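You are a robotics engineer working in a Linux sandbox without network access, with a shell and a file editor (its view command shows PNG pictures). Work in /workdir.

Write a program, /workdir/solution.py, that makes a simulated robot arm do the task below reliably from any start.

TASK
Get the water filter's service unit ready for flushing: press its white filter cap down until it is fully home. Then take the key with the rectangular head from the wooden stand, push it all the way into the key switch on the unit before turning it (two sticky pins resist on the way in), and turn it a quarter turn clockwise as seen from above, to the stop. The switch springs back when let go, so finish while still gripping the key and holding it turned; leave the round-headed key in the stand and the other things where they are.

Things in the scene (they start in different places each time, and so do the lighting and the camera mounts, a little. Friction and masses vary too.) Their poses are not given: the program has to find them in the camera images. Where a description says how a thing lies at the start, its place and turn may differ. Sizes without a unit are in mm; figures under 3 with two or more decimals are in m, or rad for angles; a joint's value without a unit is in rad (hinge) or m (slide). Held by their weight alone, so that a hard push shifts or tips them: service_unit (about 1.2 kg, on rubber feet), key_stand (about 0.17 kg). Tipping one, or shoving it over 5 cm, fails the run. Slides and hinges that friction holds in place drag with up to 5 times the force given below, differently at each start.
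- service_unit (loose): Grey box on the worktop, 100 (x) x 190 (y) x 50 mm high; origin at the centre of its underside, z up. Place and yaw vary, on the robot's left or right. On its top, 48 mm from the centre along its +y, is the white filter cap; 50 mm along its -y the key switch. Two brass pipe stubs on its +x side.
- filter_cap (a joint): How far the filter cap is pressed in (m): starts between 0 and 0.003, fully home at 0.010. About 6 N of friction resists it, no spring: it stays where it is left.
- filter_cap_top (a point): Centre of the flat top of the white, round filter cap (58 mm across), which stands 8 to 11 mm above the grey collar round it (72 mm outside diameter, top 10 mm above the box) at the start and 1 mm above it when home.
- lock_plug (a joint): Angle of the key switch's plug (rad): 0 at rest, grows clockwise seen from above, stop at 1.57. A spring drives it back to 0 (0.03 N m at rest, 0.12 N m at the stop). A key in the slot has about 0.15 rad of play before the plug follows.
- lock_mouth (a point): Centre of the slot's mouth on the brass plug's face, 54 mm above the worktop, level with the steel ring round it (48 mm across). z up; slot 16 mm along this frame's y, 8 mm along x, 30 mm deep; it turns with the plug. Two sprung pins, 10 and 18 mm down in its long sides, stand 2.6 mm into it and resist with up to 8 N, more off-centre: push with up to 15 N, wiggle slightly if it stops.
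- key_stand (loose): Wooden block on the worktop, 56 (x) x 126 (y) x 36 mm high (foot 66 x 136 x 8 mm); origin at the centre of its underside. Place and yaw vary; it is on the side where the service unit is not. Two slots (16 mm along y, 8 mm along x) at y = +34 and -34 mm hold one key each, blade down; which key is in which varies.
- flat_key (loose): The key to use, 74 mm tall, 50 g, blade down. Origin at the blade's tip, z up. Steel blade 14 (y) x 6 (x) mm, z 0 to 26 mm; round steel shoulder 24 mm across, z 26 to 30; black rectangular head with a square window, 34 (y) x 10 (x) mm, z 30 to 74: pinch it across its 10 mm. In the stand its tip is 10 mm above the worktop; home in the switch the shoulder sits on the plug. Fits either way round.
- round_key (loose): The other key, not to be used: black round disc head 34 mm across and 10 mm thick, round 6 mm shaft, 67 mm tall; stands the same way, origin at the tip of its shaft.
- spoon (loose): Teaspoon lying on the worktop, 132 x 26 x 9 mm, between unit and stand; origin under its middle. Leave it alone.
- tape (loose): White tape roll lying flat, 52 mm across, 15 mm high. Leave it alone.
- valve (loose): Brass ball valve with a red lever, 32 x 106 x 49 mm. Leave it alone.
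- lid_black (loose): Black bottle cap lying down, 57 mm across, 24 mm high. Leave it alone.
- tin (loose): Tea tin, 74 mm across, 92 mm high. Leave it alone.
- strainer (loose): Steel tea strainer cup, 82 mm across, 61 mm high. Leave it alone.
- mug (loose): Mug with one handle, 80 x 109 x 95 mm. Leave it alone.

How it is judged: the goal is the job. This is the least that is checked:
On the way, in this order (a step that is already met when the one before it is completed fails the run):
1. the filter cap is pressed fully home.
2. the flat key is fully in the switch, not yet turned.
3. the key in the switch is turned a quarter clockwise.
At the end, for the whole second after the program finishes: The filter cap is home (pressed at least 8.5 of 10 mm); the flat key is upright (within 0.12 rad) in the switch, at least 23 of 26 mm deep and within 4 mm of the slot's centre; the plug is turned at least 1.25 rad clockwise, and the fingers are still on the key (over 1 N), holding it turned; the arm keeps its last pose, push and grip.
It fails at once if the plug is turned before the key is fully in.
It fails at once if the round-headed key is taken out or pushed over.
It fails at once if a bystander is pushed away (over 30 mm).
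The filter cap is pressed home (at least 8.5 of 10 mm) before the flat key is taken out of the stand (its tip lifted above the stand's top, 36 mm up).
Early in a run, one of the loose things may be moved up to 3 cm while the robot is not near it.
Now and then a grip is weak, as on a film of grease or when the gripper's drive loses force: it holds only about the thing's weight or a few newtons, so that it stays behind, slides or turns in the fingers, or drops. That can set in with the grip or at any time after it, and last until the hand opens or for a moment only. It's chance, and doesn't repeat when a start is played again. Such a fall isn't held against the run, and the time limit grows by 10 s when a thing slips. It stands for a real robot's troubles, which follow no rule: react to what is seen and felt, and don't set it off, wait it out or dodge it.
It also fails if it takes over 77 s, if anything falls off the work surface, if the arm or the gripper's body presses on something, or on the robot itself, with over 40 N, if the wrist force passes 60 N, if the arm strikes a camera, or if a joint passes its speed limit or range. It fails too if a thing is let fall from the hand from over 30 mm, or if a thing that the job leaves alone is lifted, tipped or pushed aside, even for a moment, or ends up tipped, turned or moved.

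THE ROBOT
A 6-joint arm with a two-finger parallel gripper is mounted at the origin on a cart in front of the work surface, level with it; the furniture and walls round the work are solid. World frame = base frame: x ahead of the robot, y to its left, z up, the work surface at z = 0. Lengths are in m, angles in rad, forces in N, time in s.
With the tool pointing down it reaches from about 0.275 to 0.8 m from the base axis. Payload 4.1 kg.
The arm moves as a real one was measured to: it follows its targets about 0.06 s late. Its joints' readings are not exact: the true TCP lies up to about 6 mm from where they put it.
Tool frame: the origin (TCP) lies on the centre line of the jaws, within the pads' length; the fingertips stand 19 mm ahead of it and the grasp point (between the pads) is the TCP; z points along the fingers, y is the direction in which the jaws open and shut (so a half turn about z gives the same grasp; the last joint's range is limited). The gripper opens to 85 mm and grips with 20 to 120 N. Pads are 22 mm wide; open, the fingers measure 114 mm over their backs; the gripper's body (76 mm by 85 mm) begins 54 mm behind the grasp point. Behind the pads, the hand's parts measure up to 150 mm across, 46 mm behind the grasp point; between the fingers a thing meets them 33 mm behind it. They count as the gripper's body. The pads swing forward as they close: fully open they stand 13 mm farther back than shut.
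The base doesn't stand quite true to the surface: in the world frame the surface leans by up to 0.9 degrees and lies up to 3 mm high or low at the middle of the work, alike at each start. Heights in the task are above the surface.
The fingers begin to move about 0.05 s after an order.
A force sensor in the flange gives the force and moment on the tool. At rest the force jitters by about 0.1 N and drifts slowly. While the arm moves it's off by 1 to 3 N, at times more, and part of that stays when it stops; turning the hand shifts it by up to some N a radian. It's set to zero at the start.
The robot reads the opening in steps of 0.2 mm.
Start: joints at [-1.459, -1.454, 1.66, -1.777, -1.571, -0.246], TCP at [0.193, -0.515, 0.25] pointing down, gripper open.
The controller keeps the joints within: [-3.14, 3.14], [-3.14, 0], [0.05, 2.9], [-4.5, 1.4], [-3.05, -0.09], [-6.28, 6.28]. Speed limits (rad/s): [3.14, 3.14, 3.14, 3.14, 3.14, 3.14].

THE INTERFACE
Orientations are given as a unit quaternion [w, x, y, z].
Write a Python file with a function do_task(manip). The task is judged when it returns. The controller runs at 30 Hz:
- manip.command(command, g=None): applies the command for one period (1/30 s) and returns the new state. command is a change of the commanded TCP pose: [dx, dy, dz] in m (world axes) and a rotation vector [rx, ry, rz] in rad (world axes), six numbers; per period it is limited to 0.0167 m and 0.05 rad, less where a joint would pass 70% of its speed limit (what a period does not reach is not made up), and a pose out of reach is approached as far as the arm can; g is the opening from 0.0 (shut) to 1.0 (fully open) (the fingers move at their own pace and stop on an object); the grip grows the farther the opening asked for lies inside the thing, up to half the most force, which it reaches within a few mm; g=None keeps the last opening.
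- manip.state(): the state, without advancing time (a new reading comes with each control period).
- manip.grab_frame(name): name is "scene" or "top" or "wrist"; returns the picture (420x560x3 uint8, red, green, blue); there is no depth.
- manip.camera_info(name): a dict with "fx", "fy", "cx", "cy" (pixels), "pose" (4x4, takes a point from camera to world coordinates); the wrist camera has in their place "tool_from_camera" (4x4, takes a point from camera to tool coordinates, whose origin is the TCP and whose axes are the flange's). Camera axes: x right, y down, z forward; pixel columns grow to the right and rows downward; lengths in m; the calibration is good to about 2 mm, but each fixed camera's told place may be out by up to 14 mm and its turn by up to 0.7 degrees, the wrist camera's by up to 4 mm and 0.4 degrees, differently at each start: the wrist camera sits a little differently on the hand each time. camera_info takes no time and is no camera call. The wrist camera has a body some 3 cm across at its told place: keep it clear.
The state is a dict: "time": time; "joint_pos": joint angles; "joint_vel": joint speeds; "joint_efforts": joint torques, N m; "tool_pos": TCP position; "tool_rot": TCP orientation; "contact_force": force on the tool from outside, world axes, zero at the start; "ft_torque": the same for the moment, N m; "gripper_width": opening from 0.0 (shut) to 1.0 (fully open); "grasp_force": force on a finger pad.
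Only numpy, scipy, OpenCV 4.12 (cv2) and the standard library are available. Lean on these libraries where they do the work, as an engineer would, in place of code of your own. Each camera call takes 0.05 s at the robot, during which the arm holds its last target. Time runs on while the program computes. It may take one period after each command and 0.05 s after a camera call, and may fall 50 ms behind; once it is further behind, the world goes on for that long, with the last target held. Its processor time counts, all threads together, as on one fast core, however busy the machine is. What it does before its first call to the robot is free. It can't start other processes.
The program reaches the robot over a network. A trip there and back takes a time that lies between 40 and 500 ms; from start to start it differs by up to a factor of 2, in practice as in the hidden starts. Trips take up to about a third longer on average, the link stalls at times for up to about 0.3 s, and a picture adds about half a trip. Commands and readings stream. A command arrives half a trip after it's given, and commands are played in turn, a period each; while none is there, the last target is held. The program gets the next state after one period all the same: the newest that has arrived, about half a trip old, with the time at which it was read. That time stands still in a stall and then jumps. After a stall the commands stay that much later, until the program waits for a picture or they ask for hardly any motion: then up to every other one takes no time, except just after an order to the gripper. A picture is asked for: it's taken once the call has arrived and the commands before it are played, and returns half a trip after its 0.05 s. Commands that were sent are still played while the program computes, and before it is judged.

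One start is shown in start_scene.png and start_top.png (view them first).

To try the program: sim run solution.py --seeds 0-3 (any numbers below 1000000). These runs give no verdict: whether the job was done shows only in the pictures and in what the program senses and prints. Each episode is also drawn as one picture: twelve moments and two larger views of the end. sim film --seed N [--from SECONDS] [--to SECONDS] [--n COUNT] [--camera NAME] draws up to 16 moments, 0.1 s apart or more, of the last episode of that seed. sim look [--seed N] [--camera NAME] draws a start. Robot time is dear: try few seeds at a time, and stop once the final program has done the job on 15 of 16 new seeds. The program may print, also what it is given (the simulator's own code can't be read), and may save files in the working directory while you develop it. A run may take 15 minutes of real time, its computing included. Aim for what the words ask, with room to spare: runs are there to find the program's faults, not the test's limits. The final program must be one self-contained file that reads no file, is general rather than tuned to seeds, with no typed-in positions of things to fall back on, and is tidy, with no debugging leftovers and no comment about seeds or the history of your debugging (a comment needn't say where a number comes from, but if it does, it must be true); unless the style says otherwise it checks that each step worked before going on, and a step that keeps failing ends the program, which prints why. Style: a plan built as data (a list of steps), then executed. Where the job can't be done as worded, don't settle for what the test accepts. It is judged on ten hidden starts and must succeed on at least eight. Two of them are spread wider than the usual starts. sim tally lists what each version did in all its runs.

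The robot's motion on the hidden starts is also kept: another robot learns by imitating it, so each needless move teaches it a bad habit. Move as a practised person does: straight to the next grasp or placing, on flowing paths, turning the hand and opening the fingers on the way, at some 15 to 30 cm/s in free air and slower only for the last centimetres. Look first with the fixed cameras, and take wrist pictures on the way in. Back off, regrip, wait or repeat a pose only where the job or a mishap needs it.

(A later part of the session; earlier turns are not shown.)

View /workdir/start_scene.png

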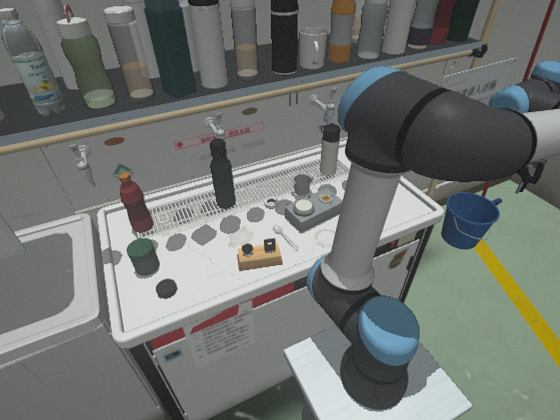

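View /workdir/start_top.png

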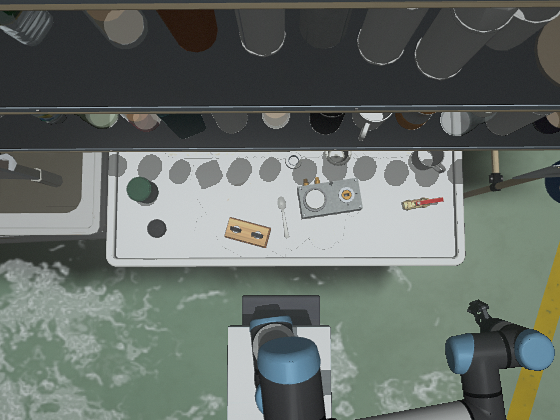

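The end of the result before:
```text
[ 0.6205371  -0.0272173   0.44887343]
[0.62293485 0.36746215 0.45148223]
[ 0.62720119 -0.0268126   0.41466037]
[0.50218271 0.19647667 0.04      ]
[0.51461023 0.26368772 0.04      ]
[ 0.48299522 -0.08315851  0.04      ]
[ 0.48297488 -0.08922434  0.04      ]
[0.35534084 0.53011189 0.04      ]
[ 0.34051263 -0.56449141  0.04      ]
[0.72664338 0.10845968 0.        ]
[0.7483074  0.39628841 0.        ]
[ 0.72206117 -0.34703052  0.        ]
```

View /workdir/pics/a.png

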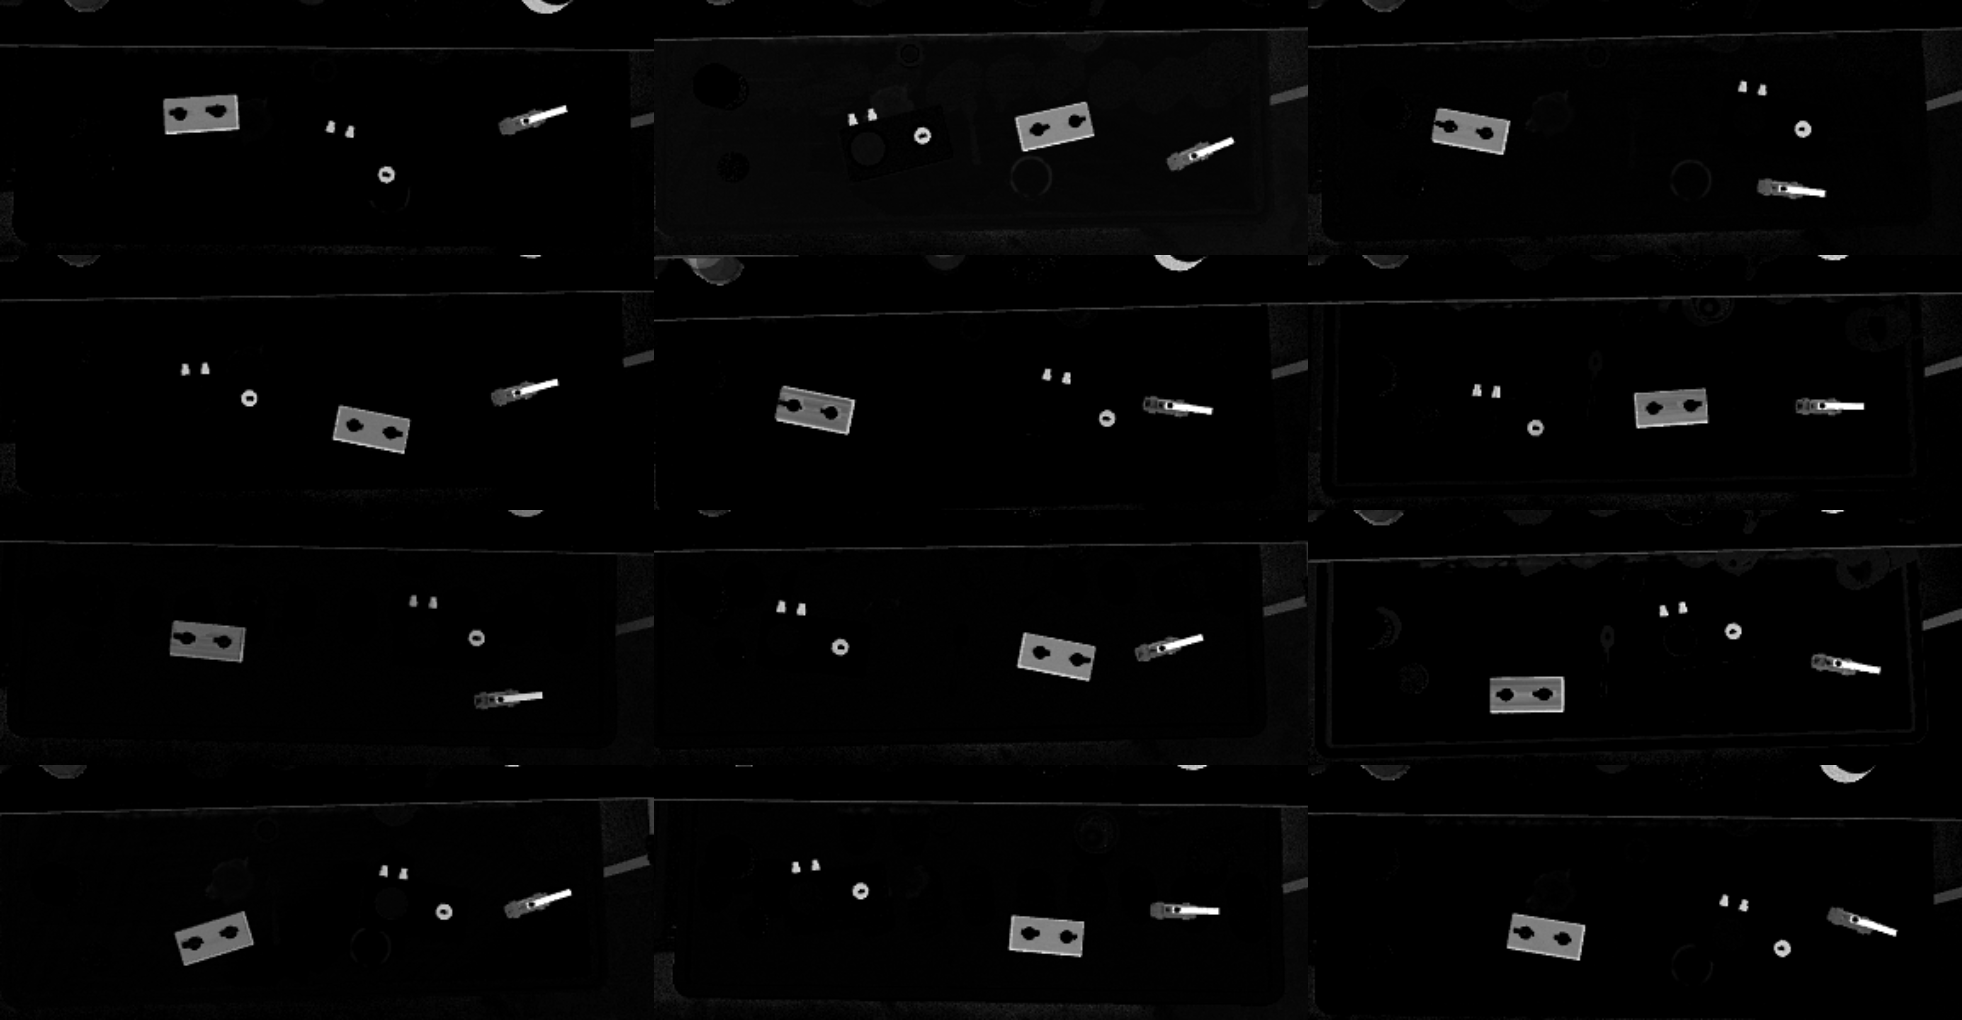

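```bash
cd /workdir; cat > probe2.py <<'E'
import numpy as np, cv2, pickle, time, os
from scipy.spatial.transform import Rotation as Ro
def back(i,uv,z):
    T=i["pose"];r=T[:3,:3]@np.array([(uv[0]-i["cx"])/i["fx"],(uv[1]-i["cy"])/i["fy"],1]);return T[:3,3]+r*(z-T[2,3])/r[2]
def blobs(im):
    f=im.astype(np.float32);o=(f[...,0]-f[...,2])/(f[...,0]+f[...,2]+20)
    m=((o>.16)&(f[...,1]>.55*f[...,0])).astype(np.uint8)
    return [c for c in cv2.findContours(m,cv2.RETR_EXTERNAL,cv2.CHAIN_APPROX_NONE)[0] if len(c)>7]
def coarse(im,i):
    B=[]
    for c in blobs(im):
        P=np.array([back(i,p,.04)[:2] for p in c[:,0]],np.float32)
        (x,y),(a,b),t=cv2.minAreaRect(P*1000)
        if a>b:a,b,t=b,a,t+90
        if .3<x/1e3<.68 and abs(y)<550:B.append((x,y,a,b,(np.radians(t)+np.pi/2)%np.pi-np.pi/2))
    B=np.array(B);st=B[np.argmin(abs(B[:,2]-64)+abs(B[:,3]-134))]
    S=B[B[:,3]<36];best=None
    for p in S:
        for a in S:
            for b in S:
                e=abs(np.hypot(*(a-b)[:2])-36)+abs(np.hypot(*(a-p)[:2])-100)+abs(np.hypot(*(b-p)[:2])-130)
                if best is None or e<best[0]:best=(e,p,a,b)
    e,p,a,b=best;v=(a+b)[:2]/2-p[:2];yaw=np.arctan2(v[1],v[0])-np.arctan2(98,60)
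    return st[:2]/1e3,st[4],p[:2]/1e3,yaw
def Rt(yaw): return Ro.from_euler("z",yaw)*Ro.from_matrix([[0,-1,0],[-1,0,0],[0,0,-1]])
def do_task(m):
    out={"pics":[],"log":[]}
    s=m.state();P=s["tool_pos"].copy();R=Ro.from_quat(s["tool_rot"],scalar_first=True)
    def pic(n,tag):
        a=m.state();im=m.grab_frame(n);out["pics"].append((tag,im,m.camera_info(n),m.state(),a));return im,m.camera_info(n)
    def step(p,r,g=None):
        nonlocal P,R
        s=m.command(np.r_[p-P,(r*R.inv()).as_rotvec()],g);P,R=p,r;out["log"].append((P.copy(),R.as_quat(),s));return s
    def go(p,r,g=None,v=.22,hold=4):
        p=np.array(p);p0,r0=P,R;w=(r*R.inv()).as_rotvec();n=int(30*max(.5,np.linalg.norm(p-p0)/v,np.linalg.norm(w)/.7))
        for k in range(1,n+1):
            u=(1-np.cos(np.pi*k/n))/2;step(p0+u*(p-p0),Ro.from_rotvec(u*w)*r0,g)
        for k in range(hold):step(P,R)
    st,sy,pl,uy=coarse(*pic("top","top"));pic("wrist","start");print(st,sy,pl,uy)
    cap=pl+.098*np.array([-np.sin(uy),np.cos(uy)])
    go([*cap,.18],Rt(uy),0.,hold=0);pic("wrist","cap18");pic("wrist","cap18b")
    go([*cap,.11],Rt(uy));pic("wrist","cap11")
    f0=m.state()["contact_force"][2]
    for k in range(200):
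        s=step(P-[0,0,.0003],R)
        if s["contact_force"][2]-f0>35:break
    for k in range(8):step(P,R)
    pic("wrist","pressed")
    go([*cap,.16],Rt(uy));pic("wrist","cap16")
    go([*pl,.16],Rt(uy),.12);pic("wrist","lock16")
    go([*pl,.125],Rt(uy));pic("wrist","lock125")
    go([*pl,.17],Rt(uy))
    go([st[0]-.05,st[1],.17],Rt(sy),.45);pic("wrist","st17o");pic("scene","scene")
    go([*st,.14],Rt(sy));pic("wrist","st14")
    k=len([f for f in os.listdir("/workdir/d") if f.startswith("p2_")])
    pickle.dump(out,open(f"/workdir/d/p2_{k}.pk","wb"))
E
python3 - <<'E'
import pickle,sys;sys.path.insert(0,"/workdir")
from probe2 import *
for k in range(12): print(coarse(*pickle.load(open(f"/workdir/d/p0_{k}.pk","rb"))["top"]))
E
```

```text
(array([0.57621368, 0.20062534]), np.float64(0.06315876691469491), array([ 0.46678952, -0.13118915]), np.float64(-0.23176394743952378))
(array([ 0.50712054, -0.16169716]), np.float64(0.1949940084992685), array([0.4954545 , 0.07269665]), np.float64(0.2276514906437619))
(array([0.54190039, 0.26603369]), np.float64(-0.2160629250284014), array([ 0.52546118, -0.34100095]), np.float64(-0.17412260121964074))
(array([ 0.44198123, -0.12570989]), np.float64(-0.2101722790132552), array([0.50223453, 0.09534578]), np.float64(0.04302748462604855))
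(array([0.50811053, 0.2505258 ]), np.float64(-0.23385523795511176), array([ 0.47429355, -0.26375064]), np.float64(-0.18949254736658716))
(array([ 0.48861935, -0.10547897]), np.float64(0.04575018221155136), array([0.4599476 , 0.13930789]), np.float64(-0.10893880137586243))
(array([0.51345453, 0.16384589]), np.float64(-0.0730395897404037), array([ 0.53200806, -0.32463077]), np.float64(-0.027690199975706653))
(array([ 0.49180811, -0.19586729]), np.float64(-0.2092308515679111), array([0.51392993, 0.18727702]), np.float64(-0.13286244641957545))
(array([0.44375378, 0.14300275]), np.float64(-0.023179754653885887), array([ 0.54775232, -0.23308488]), np.float64(0.1672438638941398))
(array([0.45145877, 0.15205766]), np.float64(0.2703984519981495), array([ 0.48633774, -0.26613388]), np.float64(-0.14817595941073602))
(array([ 0.46923828, -0.13790044]), np.float64(-0.08528094284900778), array([0.54954803, 0.19996797]), np.float64(0.13709207210982988))
(array([0.4593981 , 0.12055146]), np.float64(-0.15273335378048003), array([ 0.44314896, -0.29759567]), np.float64(-0.20873364758566937))
```

```bash
cd /workdir; sim run probe2.py --seeds 3; sim run probe2.py --seeds 11; cat > v4.py <<'E'
import pickle,cv2,numpy as np,sys
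for k in range(2):
    d=pickle.load(open(f"d/p2_{k}.pk","rb"))
    t=[p[1] for p in d["pics"][2:]][:9]; t[1]=d["pics"][-1][1]
    cv2.imwrite(f"pics/a{k}.png",np.vstack([np.hstack(t[i:i+3]) for i in range(0,9,3)])[...,::-1])
    for p in d["pics"]: print(p[0],p[4]["time"],p[3]["time"],p[4]["tool_pos"].round(4),p[3]["tool_pos"].round(4),p[3]["gripper_width"])
    for P,q,s in d["log"]:
        if P[2]<.097: print(round(s["time"],3),P[2].round(4),(s["tool_pos"]-P).round(4),s["contact_force"].round(1),s["ft_torque"].round(2),round(s["grasp_force"],1),round(s["gripper_width"],3))
E
python3 v4.py
```

View /workdir/pics/a0.png

View /workdir/pics/a1.png

```text
seed 3: ran (14.94 s)
  peaks (forces smoothed over 0.04 s; joint_speed as a share of its limit): {'wrist_N': 48.21, 'joint_speed': 0.34}
  printed:
    [ 0.44198123 -0.12570989] -0.2101722790132552 [0.50223453 0.09534578] 0.04302748462604855
seed 3 drawn, picture: /workdir/pics/film_13_3.png
1 run
seed 11: ran (14.83 s)
  peaks (forces smoothed over 0.04 s; joint_speed as a share of its limit): {'wrist_N': 48.63, 'joint_speed': 0.36}
  printed:
    [0.4593981  0.12055146] -0.15273335378048003 [ 0.44314896 -0.29759567] -0.20873364758566937
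seed 11 drawn, picture: /workdir/pics/film_14_11.png
1 run
top 0.0 0.1 [ 0.1926 -0.5151  0.2503] [ 0.1926 -0.5151  0.2503] 1.0001405152224825
start 0.1 0.2167 [ 0.1926 -0.5151  0.2503] [ 0.1926 -0.5151  0.2503] 1.0001405152224825
cap18 3.7167 3.8417 [0.4975 0.1921 0.1801] [0.498  0.1933 0.18  ] 0.0
cap18b 3.8417 3.95 [0.498  0.1933 0.18  ] [0.498  0.1933 0.18  ] 0.0
cap11 4.5833 4.7 [0.4978 0.1932 0.1096] [0.498  0.1933 0.1099] 0.0
pressed 8.4 8.5167 [0.4985 0.1934 0.0811] [0.4985 0.1934 0.0811] 0.0
cap16 9.15 9.2667 [0.4982 0.1933 0.1605] [0.498  0.1933 0.1601] 0.0
lock16 9.9 10.0167 [0.5023 0.095  0.16  ] [0.5022 0.0952 0.16  ] 0.12024590163934426
lock125 10.65 10.7667 [0.5021 0.0953 0.1248] [0.5022 0.0954 0.125 ] 0.12024590163934426
st17o 12.6333 12.7583 [ 0.3919 -0.1259  0.17  ] [ 0.392  -0.1258  0.17  ] 0.4504449648711944
scene 12.7583 12.875 [ 0.392  -0.1258  0.17  ] [ 0.392  -0.1257  0.17  ] 0.4504449648711944
st14 13.5083 13.625 [ 0.442  -0.1256  0.1398] [ 0.442  -0.1257  0.14  ] 0.4504449648711944
6.167 0.0968 [-0.     -0.      0.0008] [ 0.2 -0.2  0.1] [-0.01 -0.    0.01] 0.0 0.0
6.2 0.0965 [-0.     -0.      0.0008] [ 0.3 -0.5  0.1] [-0.01 -0.01  0.  ] 0.0 0.0
6.233 0.0962 [-0.      0.      0.0008] [-0.1 -0.4  0.1] [ 0.01 -0.01 -0.  ] 0.0 0.0
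6.267 0.0959 [-0.     -0.      0.0008] [ 0.2 -0.1 -0. ] [ 0.02  0.   -0.01] 0.0 0.0
6.3 0.0956 [-0.      0.      0.0008] [ 0.3 -0.6  0.2] [-0.01  0.01 -0.01] 0.0 0.0
6.333 0.0953 [-0.     -0.      0.0008] [ 0.2 -0.4 -0.2] [-0.02 -0.01  0.  ] 0.0 0.0
6.367 0.095 [ 0.     -0.      0.0008] [ 0.2 -0.3 -0.1] [0. 0. 0.] 0.0 0.0
6.4 0.0947 [-0.      0.      0.0008] [ 0.4 -0.2 -0.2] [-0.01  0.    0.01] 0.0 0.0
6.433 0.0944 [0.     0.     0.0008] [ 0.3 -0.5 -0. ] [-0.02 -0.   -0.02] 0.0 0.0
6.467 0.0941 [-0.     -0.      0.0008] [ 0.3 -0.3  0. ] [-0.02  0.    0.01] 0.0 0.0
6.5 0.0938 [-0.     -0.      0.0008] [ 0.2 -0.2  0.1] [-0.01  0.01  0.  ] 0.0 0.0
6.533 0.0935 [-0.     -0.      0.0008] [-0.1 -0.2  0.3] [ 0.01  0.01 -0.  ] 0.0 0.0
6.567 0.0932 [-0.     -0.      0.0008] [ 0.2 -0.1  0.3] [-0.02  0.01  0.01] 0.0 0.0
6.6 0.0929 [-0.      0.      0.0008] [ 0.2 -0.2  0.5] [ 0.    0.   -0.01] 0.0 0.0
6.633 0.0926 [-0.      0.      0.0008] [0.6 0.2 0.3] [-0.02 -0.01 -0.  ] 0.0 0.0
6.667 0.0923 [ 0.     -0.      0.0008] [ 0.4 -0.1  0.4] [-0.01 -0.02 -0.  ] 0.0 0.0
6.7 0.092 [-0.     -0.      0.0008] [ 0.1 -0.1  0.3] [-0.03  0.    0.  ] 0.0 0.0
6.733 0.0917 [-0.     -0.      0.0008] [ 0.4 -0.1  0.1] [-0.03 -0.01  0.  ] 0.0 0.0
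6.767 0.0914 [-0.      0.      0.0008] [ 0.4 -0.1  0.1] [-0.01 -0.   -0.  ] 0.0 0.0
6.8 0.0911 [-0.     -0.      0.0008] [ 0.1 -0.6 -0. ] [-0.03  0.01 -0.  ] 0.0 0.0
6.833 0.0908 [ 0.     -0.      0.0008] [-0.3 -0.3  0. ] [ 0.01  0.02 -0.  ] 0.0 0.0
6.867 0.0905 [-0.      0.      0.0008] [ 0.  -0.3 -0.2] [-0.02 -0.01  0.02] 0.0 0.0
6.9 0.0902 [-0.     -0.      0.0008] [ 0.1 -0.4 -0.3] [-0.01 -0.02 -0.01] 0.0 0.0
6.933 0.0899 [0.     0.     0.0008] [ 0.2 -0.3 -0. ] [-0.01  0.01 -0.01] 0.0 0.0
6.967 0.0896 [-0.     -0.      0.0008] [ 0.1 -0.2 -0.1] [-0.01  0.01  0.  ] 0.0 0.0
7.0 0.0893 [-0.     -0.      0.0008] [ 0.  -0.6  0.9] [-0.01  0.03 -0.  ] 0.6 0.0
7.033 0.089 [0.0001 0.     0.0009] [-3.1 -1.2  7.1] [-0.12  0.83  0.  ] 3.5 0.0
7.067 0.0887 [0.0001 0.     0.0011] [-3.4 -1.4  7.3] [-0.14  0.92  0.  ] 3.5 0.0
7.1 0.0884 [0.0001 0.     0.0011] [-3.3 -1.2  7.1] [-0.15  0.92 -0.  ] 3.5 0.0
7.133 0.0881 [0.0001 0.     0.0011] [-3.1 -1.3  6.6] [-0.16  0.91  0.02] 3.5 0.0
7.167 0.0878 [0.0001 0.     0.0011] [-3.3 -1.4  6.9] [-0.16  0.87  0.03] 3.6 0.0
7.2 0.0875 [0.0001 0.     0.0012] [-3.1 -1.1  7. ] [-0.15  0.88 -0.01] 3.6 0.0
7.233 0.0872 [0.0001 0.     0.0012] [-2.8 -1.4  6.9] [-0.16  0.88  0.02] 3.6 0.0
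7.267 0.0869 [0.0001 0.     0.0012] [-3.  -1.1  6.9] [-0.15  0.88 -0.  ] 3.6 0.0
7.3 0.0866 [0.0001 0.     0.0012] [-3.  -1.1  6.7] [-0.14  0.86  0.02] 3.6 0.0
7.333 0.0863 [0.0001 0.     0.0012] [-3.4 -1.2  7. ] [-0.15  0.86  0.02] 3.6 0.0
7.367 0.086 [0.0001 0.     0.0012] [-3.  -1.   6.9] [-0.12  0.86  0.  ] 3.6 0.0
7.4 0.0857 [0.0001 0.     0.0012] [-3.2 -1.   6.7] [-0.14  0.87  0.  ] 3.6 0.0
7.433 0.0854 [0.0001 0.0001 0.0012] [-3.  -0.9  6.6] [-0.1   0.85  0.03] 3.6 0.0
7.467 0.0851 [0.0001 0.     0.0012] [-3.1 -0.8  6.8] [-0.12  0.85  0.02] 3.6 0.0
7.5 0.0848 [0.0001 0.     0.0011] [-2.8 -1.1  6.8] [-0.1   0.83  0.03] 3.6 0.0
7.533 0.0845 [0.0001 0.     0.0012] [-2.7 -1.1  6.7] [-0.11  0.83  0.01] 3.6 0.0
7.567 0.0842 [0.0001 0.     0.0012] [-2.8 -1.   6.6] [-0.12  0.81  0.02] 3.6 0.0
7.6 0.0839 [0.0001 0.     0.0012] [-2.9 -1.1  7.1] [-0.07  0.83  0.01] 3.6 0.0
7.633 0.0836 [0.0001 0.0001 0.0012] [-2.5 -0.8  6.8] [-0.09  0.81  0.02] 3.6 0.0
7.667 0.0833 [0.0001 0.0001 0.0012] [-2.8 -0.9  7.1] [-0.08  0.8   0.01] 3.6 0.0
7.7 0.083 [0.0001 0.0001 0.0012] [-2.8 -0.9  7. ] [-0.05  0.79  0.01] 3.6 0.0
7.733 0.0827 [0.0001 0.     0.0012] [-2.5 -1.   7.1] [-0.08  0.77  0.  ] 3.6 0.0
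7.767 0.0824 [0.0001 0.0001 0.0012] [-2.7 -0.8  6.9] [-0.07  0.76  0.01] 3.6 0.0
7.8 0.0821 [0.0001 0.0001 0.0012] [-2.8 -1.2  6.8] [-0.05  0.77  0.01] 3.6 0.0
7.833 0.0818 [0.0001 0.0001 0.0012] [-2.5 -0.9  6.8] [-0.03  0.78  0.  ] 3.6 0.0
7.867 0.0815 [0.0001 0.0001 0.0012] [-2.6 -1.   7. ] [-0.05  0.75  0.01] 3.6 0.0
7.9 0.0812 [0.0001 0.0001 0.0012] [-2.9 -0.8  7.2] [-0.03  0.76  0.02] 3.6 0.0
7.933 0.0809 [0.0001 0.0001 0.0012] [-2.6 -0.7  7.2] [-0.03  0.75  0.03] 3.6 0.0
7.967 0.0806 [0.0002 0.0001 0.0012] [-3.8 -0.8 11.1] [-0.08  1.08  0.01] 5.9 0.0
8.0 0.0803 [0.0002 0.0001 0.0014] [-7.4 -1.4 17.5] [-0.26  2.02 -0.01] 8.9 0.0
8.033 0.08 [0.0002 0.0001 0.0016] [-9.8 -2.2 22.2] [-0.41  2.68 -0.01] 11.2 0.0
8.067 0.0797 [0.0003 0.0001 0.0018] [-11.9  -2.5  26.6] [-0.49  3.31  0.01] 13.4 0.0
8.1 0.0794 [0.0003 0.0001 0.002 ] [-14.3  -3.   30.9] [-0.67  3.94  0.03] 15.7 0.0
8.133 0.0791 [0.0003 0.0001 0.0022] [-16.8  -3.7  35.6] [-0.79  4.55  0.01] 18.0 0.0
8.167 0.0791 [0.0004 0.0001 0.0021] [-19.   -4.   39.7] [-0.9  5.2 -0. ] 20.2 0.0
8.2 0.0791 [0.0004 0.0001 0.002 ] [-21.1  -4.5  43.9] [-1.06  5.75  0.02] 22.3 0.0
8.233 0.0791 [0.0004 0.0001 0.002 ] [-21.5  -4.6  44. ] [-1.05  5.86 -0.02] 22.3 0.0
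8.267 0.0791 [0.0004 0.0001 0.002 ] [-21.   -4.7  43. ] [-1.06  5.76 -0.01] 21.8 0.0
8.3 0.0791 [0.0004 0.0001 0.002 ] [-20.9  -4.6  42.5] [-1.05  5.7   0.01] 21.5 0.0
8.333 0.0791 [0.0004 0.0001 0.002 ] [-20.6  -4.6  42.1] [-1.05  5.68 -0.  ] 21.4 0.0
8.367 0.0791 [0.0004 0.0001 0.002 ] [-20.8  -4.7  42.1] [-1.05  5.67  0.  ] 21.3 0.0
8.4 0.0791 [0.0004 0.0001 0.002 ] [-20.7  -4.6  42.1] [-1.05  5.64  0.  ] 21.3 0.0
8.55 0.08 [0.0004 0.0001 0.0011] [-20.7  -4.8  41.9] [-1.04  5.65  0.  ] 21.3 0.0
8.583 0.0826 [ 0.0004  0.0001 -0.0014] [-19.9  -4.4  40.6] [-1.    5.45  0.02] 20.7 0.0
8.617 0.0868 [ 0.0003  0.0001 -0.0054] [-13.2  -2.8  24.7] [-0.65  3.55 -0.  ] 13.0 0.0
8.65 0.0925 [ 0.0001  0.0001 -0.0101] [ 0.7 -0.1 -2.1] [ 0.01 -0.05  0.01] 0.0 0.0
top 0.0 0.1083 [ 0.1926 -0.5152  0.2503] [ 0.1926 -0.5151  0.2503] 1.0001405152224825
start 0.1083 0.2417 [ 0.1926 -0.5151  0.2503] [ 0.1926 -0.5152  0.2503] 1.0001405152224825
cap18 2.1417 2.2833 [ 0.4613 -0.2041  0.1805] [ 0.4635 -0.2016  0.18  ] 0.0
cap18b 2.2833 2.4167 [ 0.4635 -0.2016  0.18  ] [ 0.4634 -0.2017  0.18  ] 0.0
cap11 3.05 3.1917 [ 0.4632 -0.2015  0.1096] [ 0.4634 -0.2017  0.1099] 0.0
pressed 7.325 7.4583 [ 0.4641 -0.2021  0.0772] [ 0.4641 -0.2021  0.0772] 0.0
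cap16 8.0917 8.2333 [ 0.4637 -0.2019  0.1605] [ 0.4634 -0.2017  0.16  ] 0.0
lock16 8.8667 9.0083 [ 0.443  -0.2979  0.1599] [ 0.4431 -0.2976  0.16  ] 0.12024590163934426
lock125 9.6417 9.7833 [ 0.443  -0.2975  0.1248] [ 0.4431 -0.2975  0.1249] 0.12024590163934426
st17o 12.45 12.5917 [0.4093 0.1207 0.17  ] [0.4094 0.1206 0.17  ] 0.4504449648711944
scene 12.5917 12.7333 [0.4094 0.1206 0.17  ] [0.4094 0.1206 0.17  ] 0.4504449648711944
st14 13.3667 13.5083 [0.4593 0.1205 0.1397] [0.4594 0.1206 0.1399] 0.4504449648711944
4.658 0.0968 [-0.      0.      0.0009] [-0.8  0.3  0.6] [-0.01 -0.01 -0.01] 0.0 0.0
4.692 0.0965 [-0.      0.      0.0009] [-1.   0.2  0.3] [-0.01 -0.    0.01] 0.0 0.0
4.725 0.0962 [-0.      0.      0.0009] [-0.8  0.2  0.1] [-0.02  0.02  0.  ] 0.0 0.0
4.758 0.0959 [-0.      0.      0.0009] [-0.7  0.5  0.3] [-0.03 -0.   -0.  ] 0.0 0.0
4.792 0.0956 [-0.      0.      0.0009] [-0.6  0.6  0.6] [-0.01 -0.    0.  ] 0.0 0.0
4.825 0.0953 [-0.      0.      0.0009] [-0.7  0.6  0.2] [-0.01 -0.02  0.  ] 0.0 0.0
4.858 0.095 [-0.      0.      0.0009] [-0.8  0.4  0.5] [-0.02 -0.01 -0.02] 0.0 0.0
4.892 0.0947 [-0.     -0.      0.0009] [-0.7  0.3  0.4] [-0.    0.   -0.01] 0.0 0.0
4.925 0.0944 [-0.      0.      0.0009] [-0.8  0.4  0.3] [ 0.    0.01 -0.01] 0.0 0.0
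4.958 0.0941 [-0.     -0.      0.0009] [-0.6  0.2  0.2] [-0.01  0.01 -0.01] 0.0 0.0
4.992 0.0938 [-0.      0.      0.0009] [-0.8  0.2  0.3] [-0.02  0.   -0.  ] 0.0 0.0
5.025 0.0935 [-0.      0.      0.0009] [-0.9  0.3  0.2] [-0.01 -0.02  0.01] 0.0 0.0
5.058 0.0932 [-0.      0.      0.0009] [-1.   0.2  0.5] [ 0.    0.   -0.03] 0.0 0.0
5.092 0.0929 [-0.     0.     0.001] [-1.4  0.4  0.4] [-0.01 -0.   -0.01] 0.0 0.0
5.125 0.0926 [-0.     0.     0.001] [-1.1  0.7  0.7] [-0.    0.01 -0.02] 0.0 0.0
5.158 0.0923 [-0.      0.      0.0009] [-0.9  0.4  0.3] [-0.01  0.01 -0.03] 0.0 0.0
5.192 0.092 [-0.      0.      0.0009] [-0.8  0.4  0.5] [ 0.   -0.01 -0.02] 0.0 0.0
5.225 0.0917 [-0.      0.      0.0009] [-0.8  0.4  0.2] [ 0.   -0.01 -0.01] 0.0 0.0
5.258 0.0914 [-0.0001  0.      0.0009] [-0.9  0.1  0.6] [ 0.    0.01 -0.03] 0.0 0.0
5.292 0.0911 [-0.     0.     0.001] [-0.8  0.4  0.2] [ 0.   -0.01 -0.01] 0.0 0.0
5.325 0.0908 [-0.     0.     0.001] [-1.3  0.3  0.2] [ 0.01  0.   -0.  ] 0.0 0.0
5.358 0.0905 [-0.     0.     0.001] [-1.1  0.2  0.2] [-0.01 -0.01 -0.01] 0.0 0.0
5.392 0.0902 [-0.      0.      0.0009] [-1.2  0.7  0.4] [-0.01 -0.01 -0.01] 0.0 0.0
5.425 0.0899 [-0.      0.      0.0009] [-0.9  0.2  0.6] [ 0.   -0.   -0.02] 0.0 0.0
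5.458 0.0896 [-0.      0.      0.0009] [-1.2  0.2  0.2] [ 0.   -0.   -0.03] 0.0 0.0
5.492 0.0893 [-0.      0.      0.0009] [-0.9  0.3  0.2] [-0.01 -0.01 -0.01] 0.0 0.0
5.525 0.089 [-0.      0.      0.0009] [-0.9  0.2  0.3] [-0.   -0.02 -0.  ] 0.0 0.0
5.558 0.0887 [-0.      0.      0.0009] [-0.9  0.2  0.4] [-0.   -0.   -0.01] 0.0 0.0
5.592 0.0884 [-0.      0.      0.0009] [-1.2  0.2  0.2] [-0. -0. -0.] 0.0 0.0
5.625 0.0881 [-0.      0.      0.0009] [-1.1  0.2  0.4] [ 0.01 -0.   -0.03] 0.0 0.0
5.658 0.0878 [-0.     0.     0.001] [-0.8  0.4  0.2] [-0.01  0.01 -0.01] 0.0 0.0
5.692 0.0875 [-0.      0.      0.0009] [-0.8 -0.   0.1] [-0.01  0.01 -0.01] 0.0 0.0
5.725 0.0872 [-0.      0.      0.0009] [-0.9 -0.1  0.4] [-0.01  0.01 -0.01] 0.0 0.0
5.758 0.0869 [-0.     0.     0.001] [-0.6 -0.2  0.3] [-0.01 -0.   -0.03] 0.0 0.0
5.792 0.0866 [-0.      0.      0.0009] [-0.9 -0.1  0.3] [ 0.   -0.01  0.  ] 0.0 0.0
5.825 0.0863 [-0.      0.      0.0009] [-0.9 -0.1  0.2] [ 0.02 -0.01 -0.  ] 0.0 0.0
5.858 0.086 [-0.      0.      0.0009] [-0.6 -0.2  0.5] [-0.    0.   -0.01] 0.0 0.0
5.892 0.0857 [-0.      0.      0.0009] [-1.4  0.3  4.1] [ 0.13  0.18 -0.02] 2.0 0.0
5.925 0.0854 [ 0.     -0.      0.0011] [-4.3  2.5 11.5] [ 0.7   1.01 -0.  ] 5.5 0.0
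5.958 0.0851 [ 0.0001 -0.      0.0013] [-5.2  2.9 11.6] [0.83 1.2  0.02] 5.6 0.0
5.992 0.0848 [ 0.0001 -0.      0.0013] [-5.2  3.  11.6] [ 0.84  1.2  -0.  ] 5.6 0.0
6.025 0.0845 [ 0.0001 -0.0001  0.0014] [-5.4  3.1 11.5] [0.85 1.21 0.01] 5.6 0.0
6.058 0.0842 [ 0.0001 -0.0001  0.0014] [-5.3  3.3 11.6] [0.84 1.21 0.03] 5.6 0.0
6.092 0.0839 [ 0.0001 -0.      0.0014] [-5.5  3.  11.8] [ 0.85  1.19 -0.  ] 5.6 0.0
6.125 0.0836 [ 0.0001 -0.      0.0014] [-5.4  3.1 11.6] [0.86 1.19 0.02] 5.6 0.0
6.158 0.0833 [ 0.0001 -0.      0.0014] [-5.4  3.2 11.6] [0.85 1.19 0.  ] 5.6 0.0
6.192 0.083 [ 0.0001 -0.      0.0014] [-5.4  3.5 11.8] [0.85 1.19 0.01] 5.6 0.0
6.225 0.0827 [ 0.0001 -0.      0.0014] [-5.2  3.4 11.3] [0.85 1.17 0.01] 5.6 0.0
6.258 0.0824 [ 0.0001 -0.      0.0014] [-5.3  3.3 11.6] [0.87 1.16 0.02] 5.6 0.0
6.292 0.0821 [ 0.0001 -0.      0.0014] [-5.6  3.3 11.7] [0.87 1.17 0.02] 5.6 0.0
6.325 0.0818 [ 0.0001 -0.      0.0014] [-5.2  3.1 11.5] [0.87 1.14 0.01] 5.6 0.0
6.358 0.0815 [ 0.0001 -0.      0.0014] [-5.4  3.2 11.6] [0.87 1.14 0.  ] 5.6 0.0
6.392 0.0812 [ 0.0001 -0.      0.0014] [-5.5  3.4 11.6] [0.86 1.13 0.01] 5.6 0.0
6.425 0.0809 [ 0.0001 -0.      0.0014] [-5.1  3.6 11.4] [ 0.88  1.11 -0.  ] 5.6 0.0
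6.458 0.0806 [ 0.0001 -0.0001  0.0014] [-5.3  3.3 11.4] [ 0.87  1.13 -0.01] 5.6 0.0
6.492 0.0803 [ 0.0001 -0.0001  0.0014] [-5.5  3.5 11.3] [0.89 1.12 0.02] 5.6 0.0
6.525 0.08 [ 0.0001 -0.      0.0014] [-5.5  3.7 11.4] [ 0.89  1.12 -0.01] 5.6 0.0
6.558 0.0797 [ 0.0001 -0.      0.0014] [-5.2  3.7 11.7] [ 0.88  1.11 -0.  ] 5.6 0.0
6.592 0.0794 [ 0.0001 -0.      0.0014] [-5.1  3.8 11.6] [ 0.91  1.1  -0.  ] 5.6 0.0
6.625 0.0791 [ 0.0001 -0.      0.0014] [-5.3  4.1 11.5] [0.89 1.1  0.  ] 5.6 0.0
6.658 0.0788 [ 0.0001 -0.      0.0014] [-5.3  3.8 11.5] [0.92 1.09 0.  ] 5.6 0.0
6.692 0.0785 [ 0.0001 -0.      0.0014] [-5.1  3.7 11.4] [ 0.91  1.08 -0.01] 5.6 0.0
6.725 0.0782 [ 0.0001 -0.      0.0014] [-4.8  3.9 11.2] [ 0.94  1.08 -0.01] 5.6 0.0
6.758 0.0779 [ 0.0001 -0.      0.0014] [-5.   4.  11.3] [ 0.92  1.08 -0.  ] 5.6 0.0
6.792 0.0776 [ 0.0001 -0.      0.0014] [-5.1  3.5 11.1] [0.93 1.05 0.01] 5.6 0.0
6.825 0.0773 [ 0.0001 -0.      0.0015] [-4.7  3.9 11.3] [0.92 1.06 0.  ] 5.6 0.0
6.858 0.077 [ 0.0001 -0.      0.0014] [-4.9  3.9 11.2] [ 0.94  1.03 -0.  ] 5.6 0.0
6.892 0.0767 [0.0001 0.     0.0014] [-4.7  3.9 11.4] [ 0.93  1.01 -0.01] 5.6 0.0
6.925 0.0764 [ 0.0001 -0.      0.0015] [-6.6  4.8 18.1] [1.28 1.58 0.  ] 8.9 0.0
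6.958 0.0761 [ 0.0002 -0.0001  0.0016] [-9.3  6.8 23.5] [ 1.76  2.3  -0.01] 11.8 0.0
6.992 0.0758 [ 0.0002 -0.0001  0.0018] [-11.4   8.2  28.6] [2.14 2.88 0.01] 14.2 0.0
7.025 0.0755 [ 0.0003 -0.0001  0.002 ] [-13.8   9.5  33.4] [2.5  3.42 0.02] 16.6 0.0
7.058 0.0752 [ 0.0003 -0.0002  0.0022] [-15.9  10.9  38.2] [2.84 3.99 0.03] 19.0 0.0
7.092 0.0752 [ 0.0003 -0.0002  0.0021] [-17.8  12.1  43.2] [3.21 4.54 0.03] 21.4 0.0
7.125 0.0752 [ 0.0004 -0.0003  0.002 ] [-16.   11.5  44.6] [2.98 3.97 0.03] 22.2 0.0
7.158 0.0752 [ 0.0006 -0.0003  0.002 ] [-16.9  11.7  46.1] [ 3.13  4.16 -0.01] 22.9 0.0
7.192 0.0752 [ 0.0006 -0.0004  0.002 ] [-16.8  11.7  45.4] [3.12 4.15 0.02] 22.6 0.0
7.225 0.0752 [ 0.0006 -0.0004  0.002 ] [-16.7  11.5  44.8] [3.07 4.11 0.01] 22.3 0.0
7.258 0.0752 [ 0.0006 -0.0004  0.002 ] [-16.4  11.4  44.6] [3.05 4.1  0.02] 22.1 0.0
7.292 0.0752 [ 0.0006 -0.0004  0.002 ] [-16.4  11.3  44.5] [3.03 4.08 0.  ] 22.1 0.0
7.325 0.0752 [ 0.0006 -0.0004  0.002 ] [-16.5  11.4  44.2] [3.03 4.08 0.03] 22.0 0.0
7.492 0.0761 [ 0.0006 -0.0004  0.0011] [-16.3  11.4  44.3] [3.02 4.05 0.03] 22.0 0.0
7.525 0.0789 [ 0.0006 -0.0004 -0.0016] [-16.2  11.4  44.4] [3.03 4.05 0.01] 22.0 0.0
7.558 0.0833 [ 0.0006 -0.0003 -0.0059] [-13.6  10.   36.8] [2.64 3.33 0.02] 18.2 0.0
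7.592 0.0892 [ 0.0004 -0.0002 -0.0113] [-2.6  3.1  8.1] [ 0.77  0.4  -0.01] 4.4 0.0
7.625 0.0964 [ 0.0001  0.0001 -0.0169] [-1.5  0.2 -2.1] [-0.01  0.03 -0.01] 0.0 0.0
```

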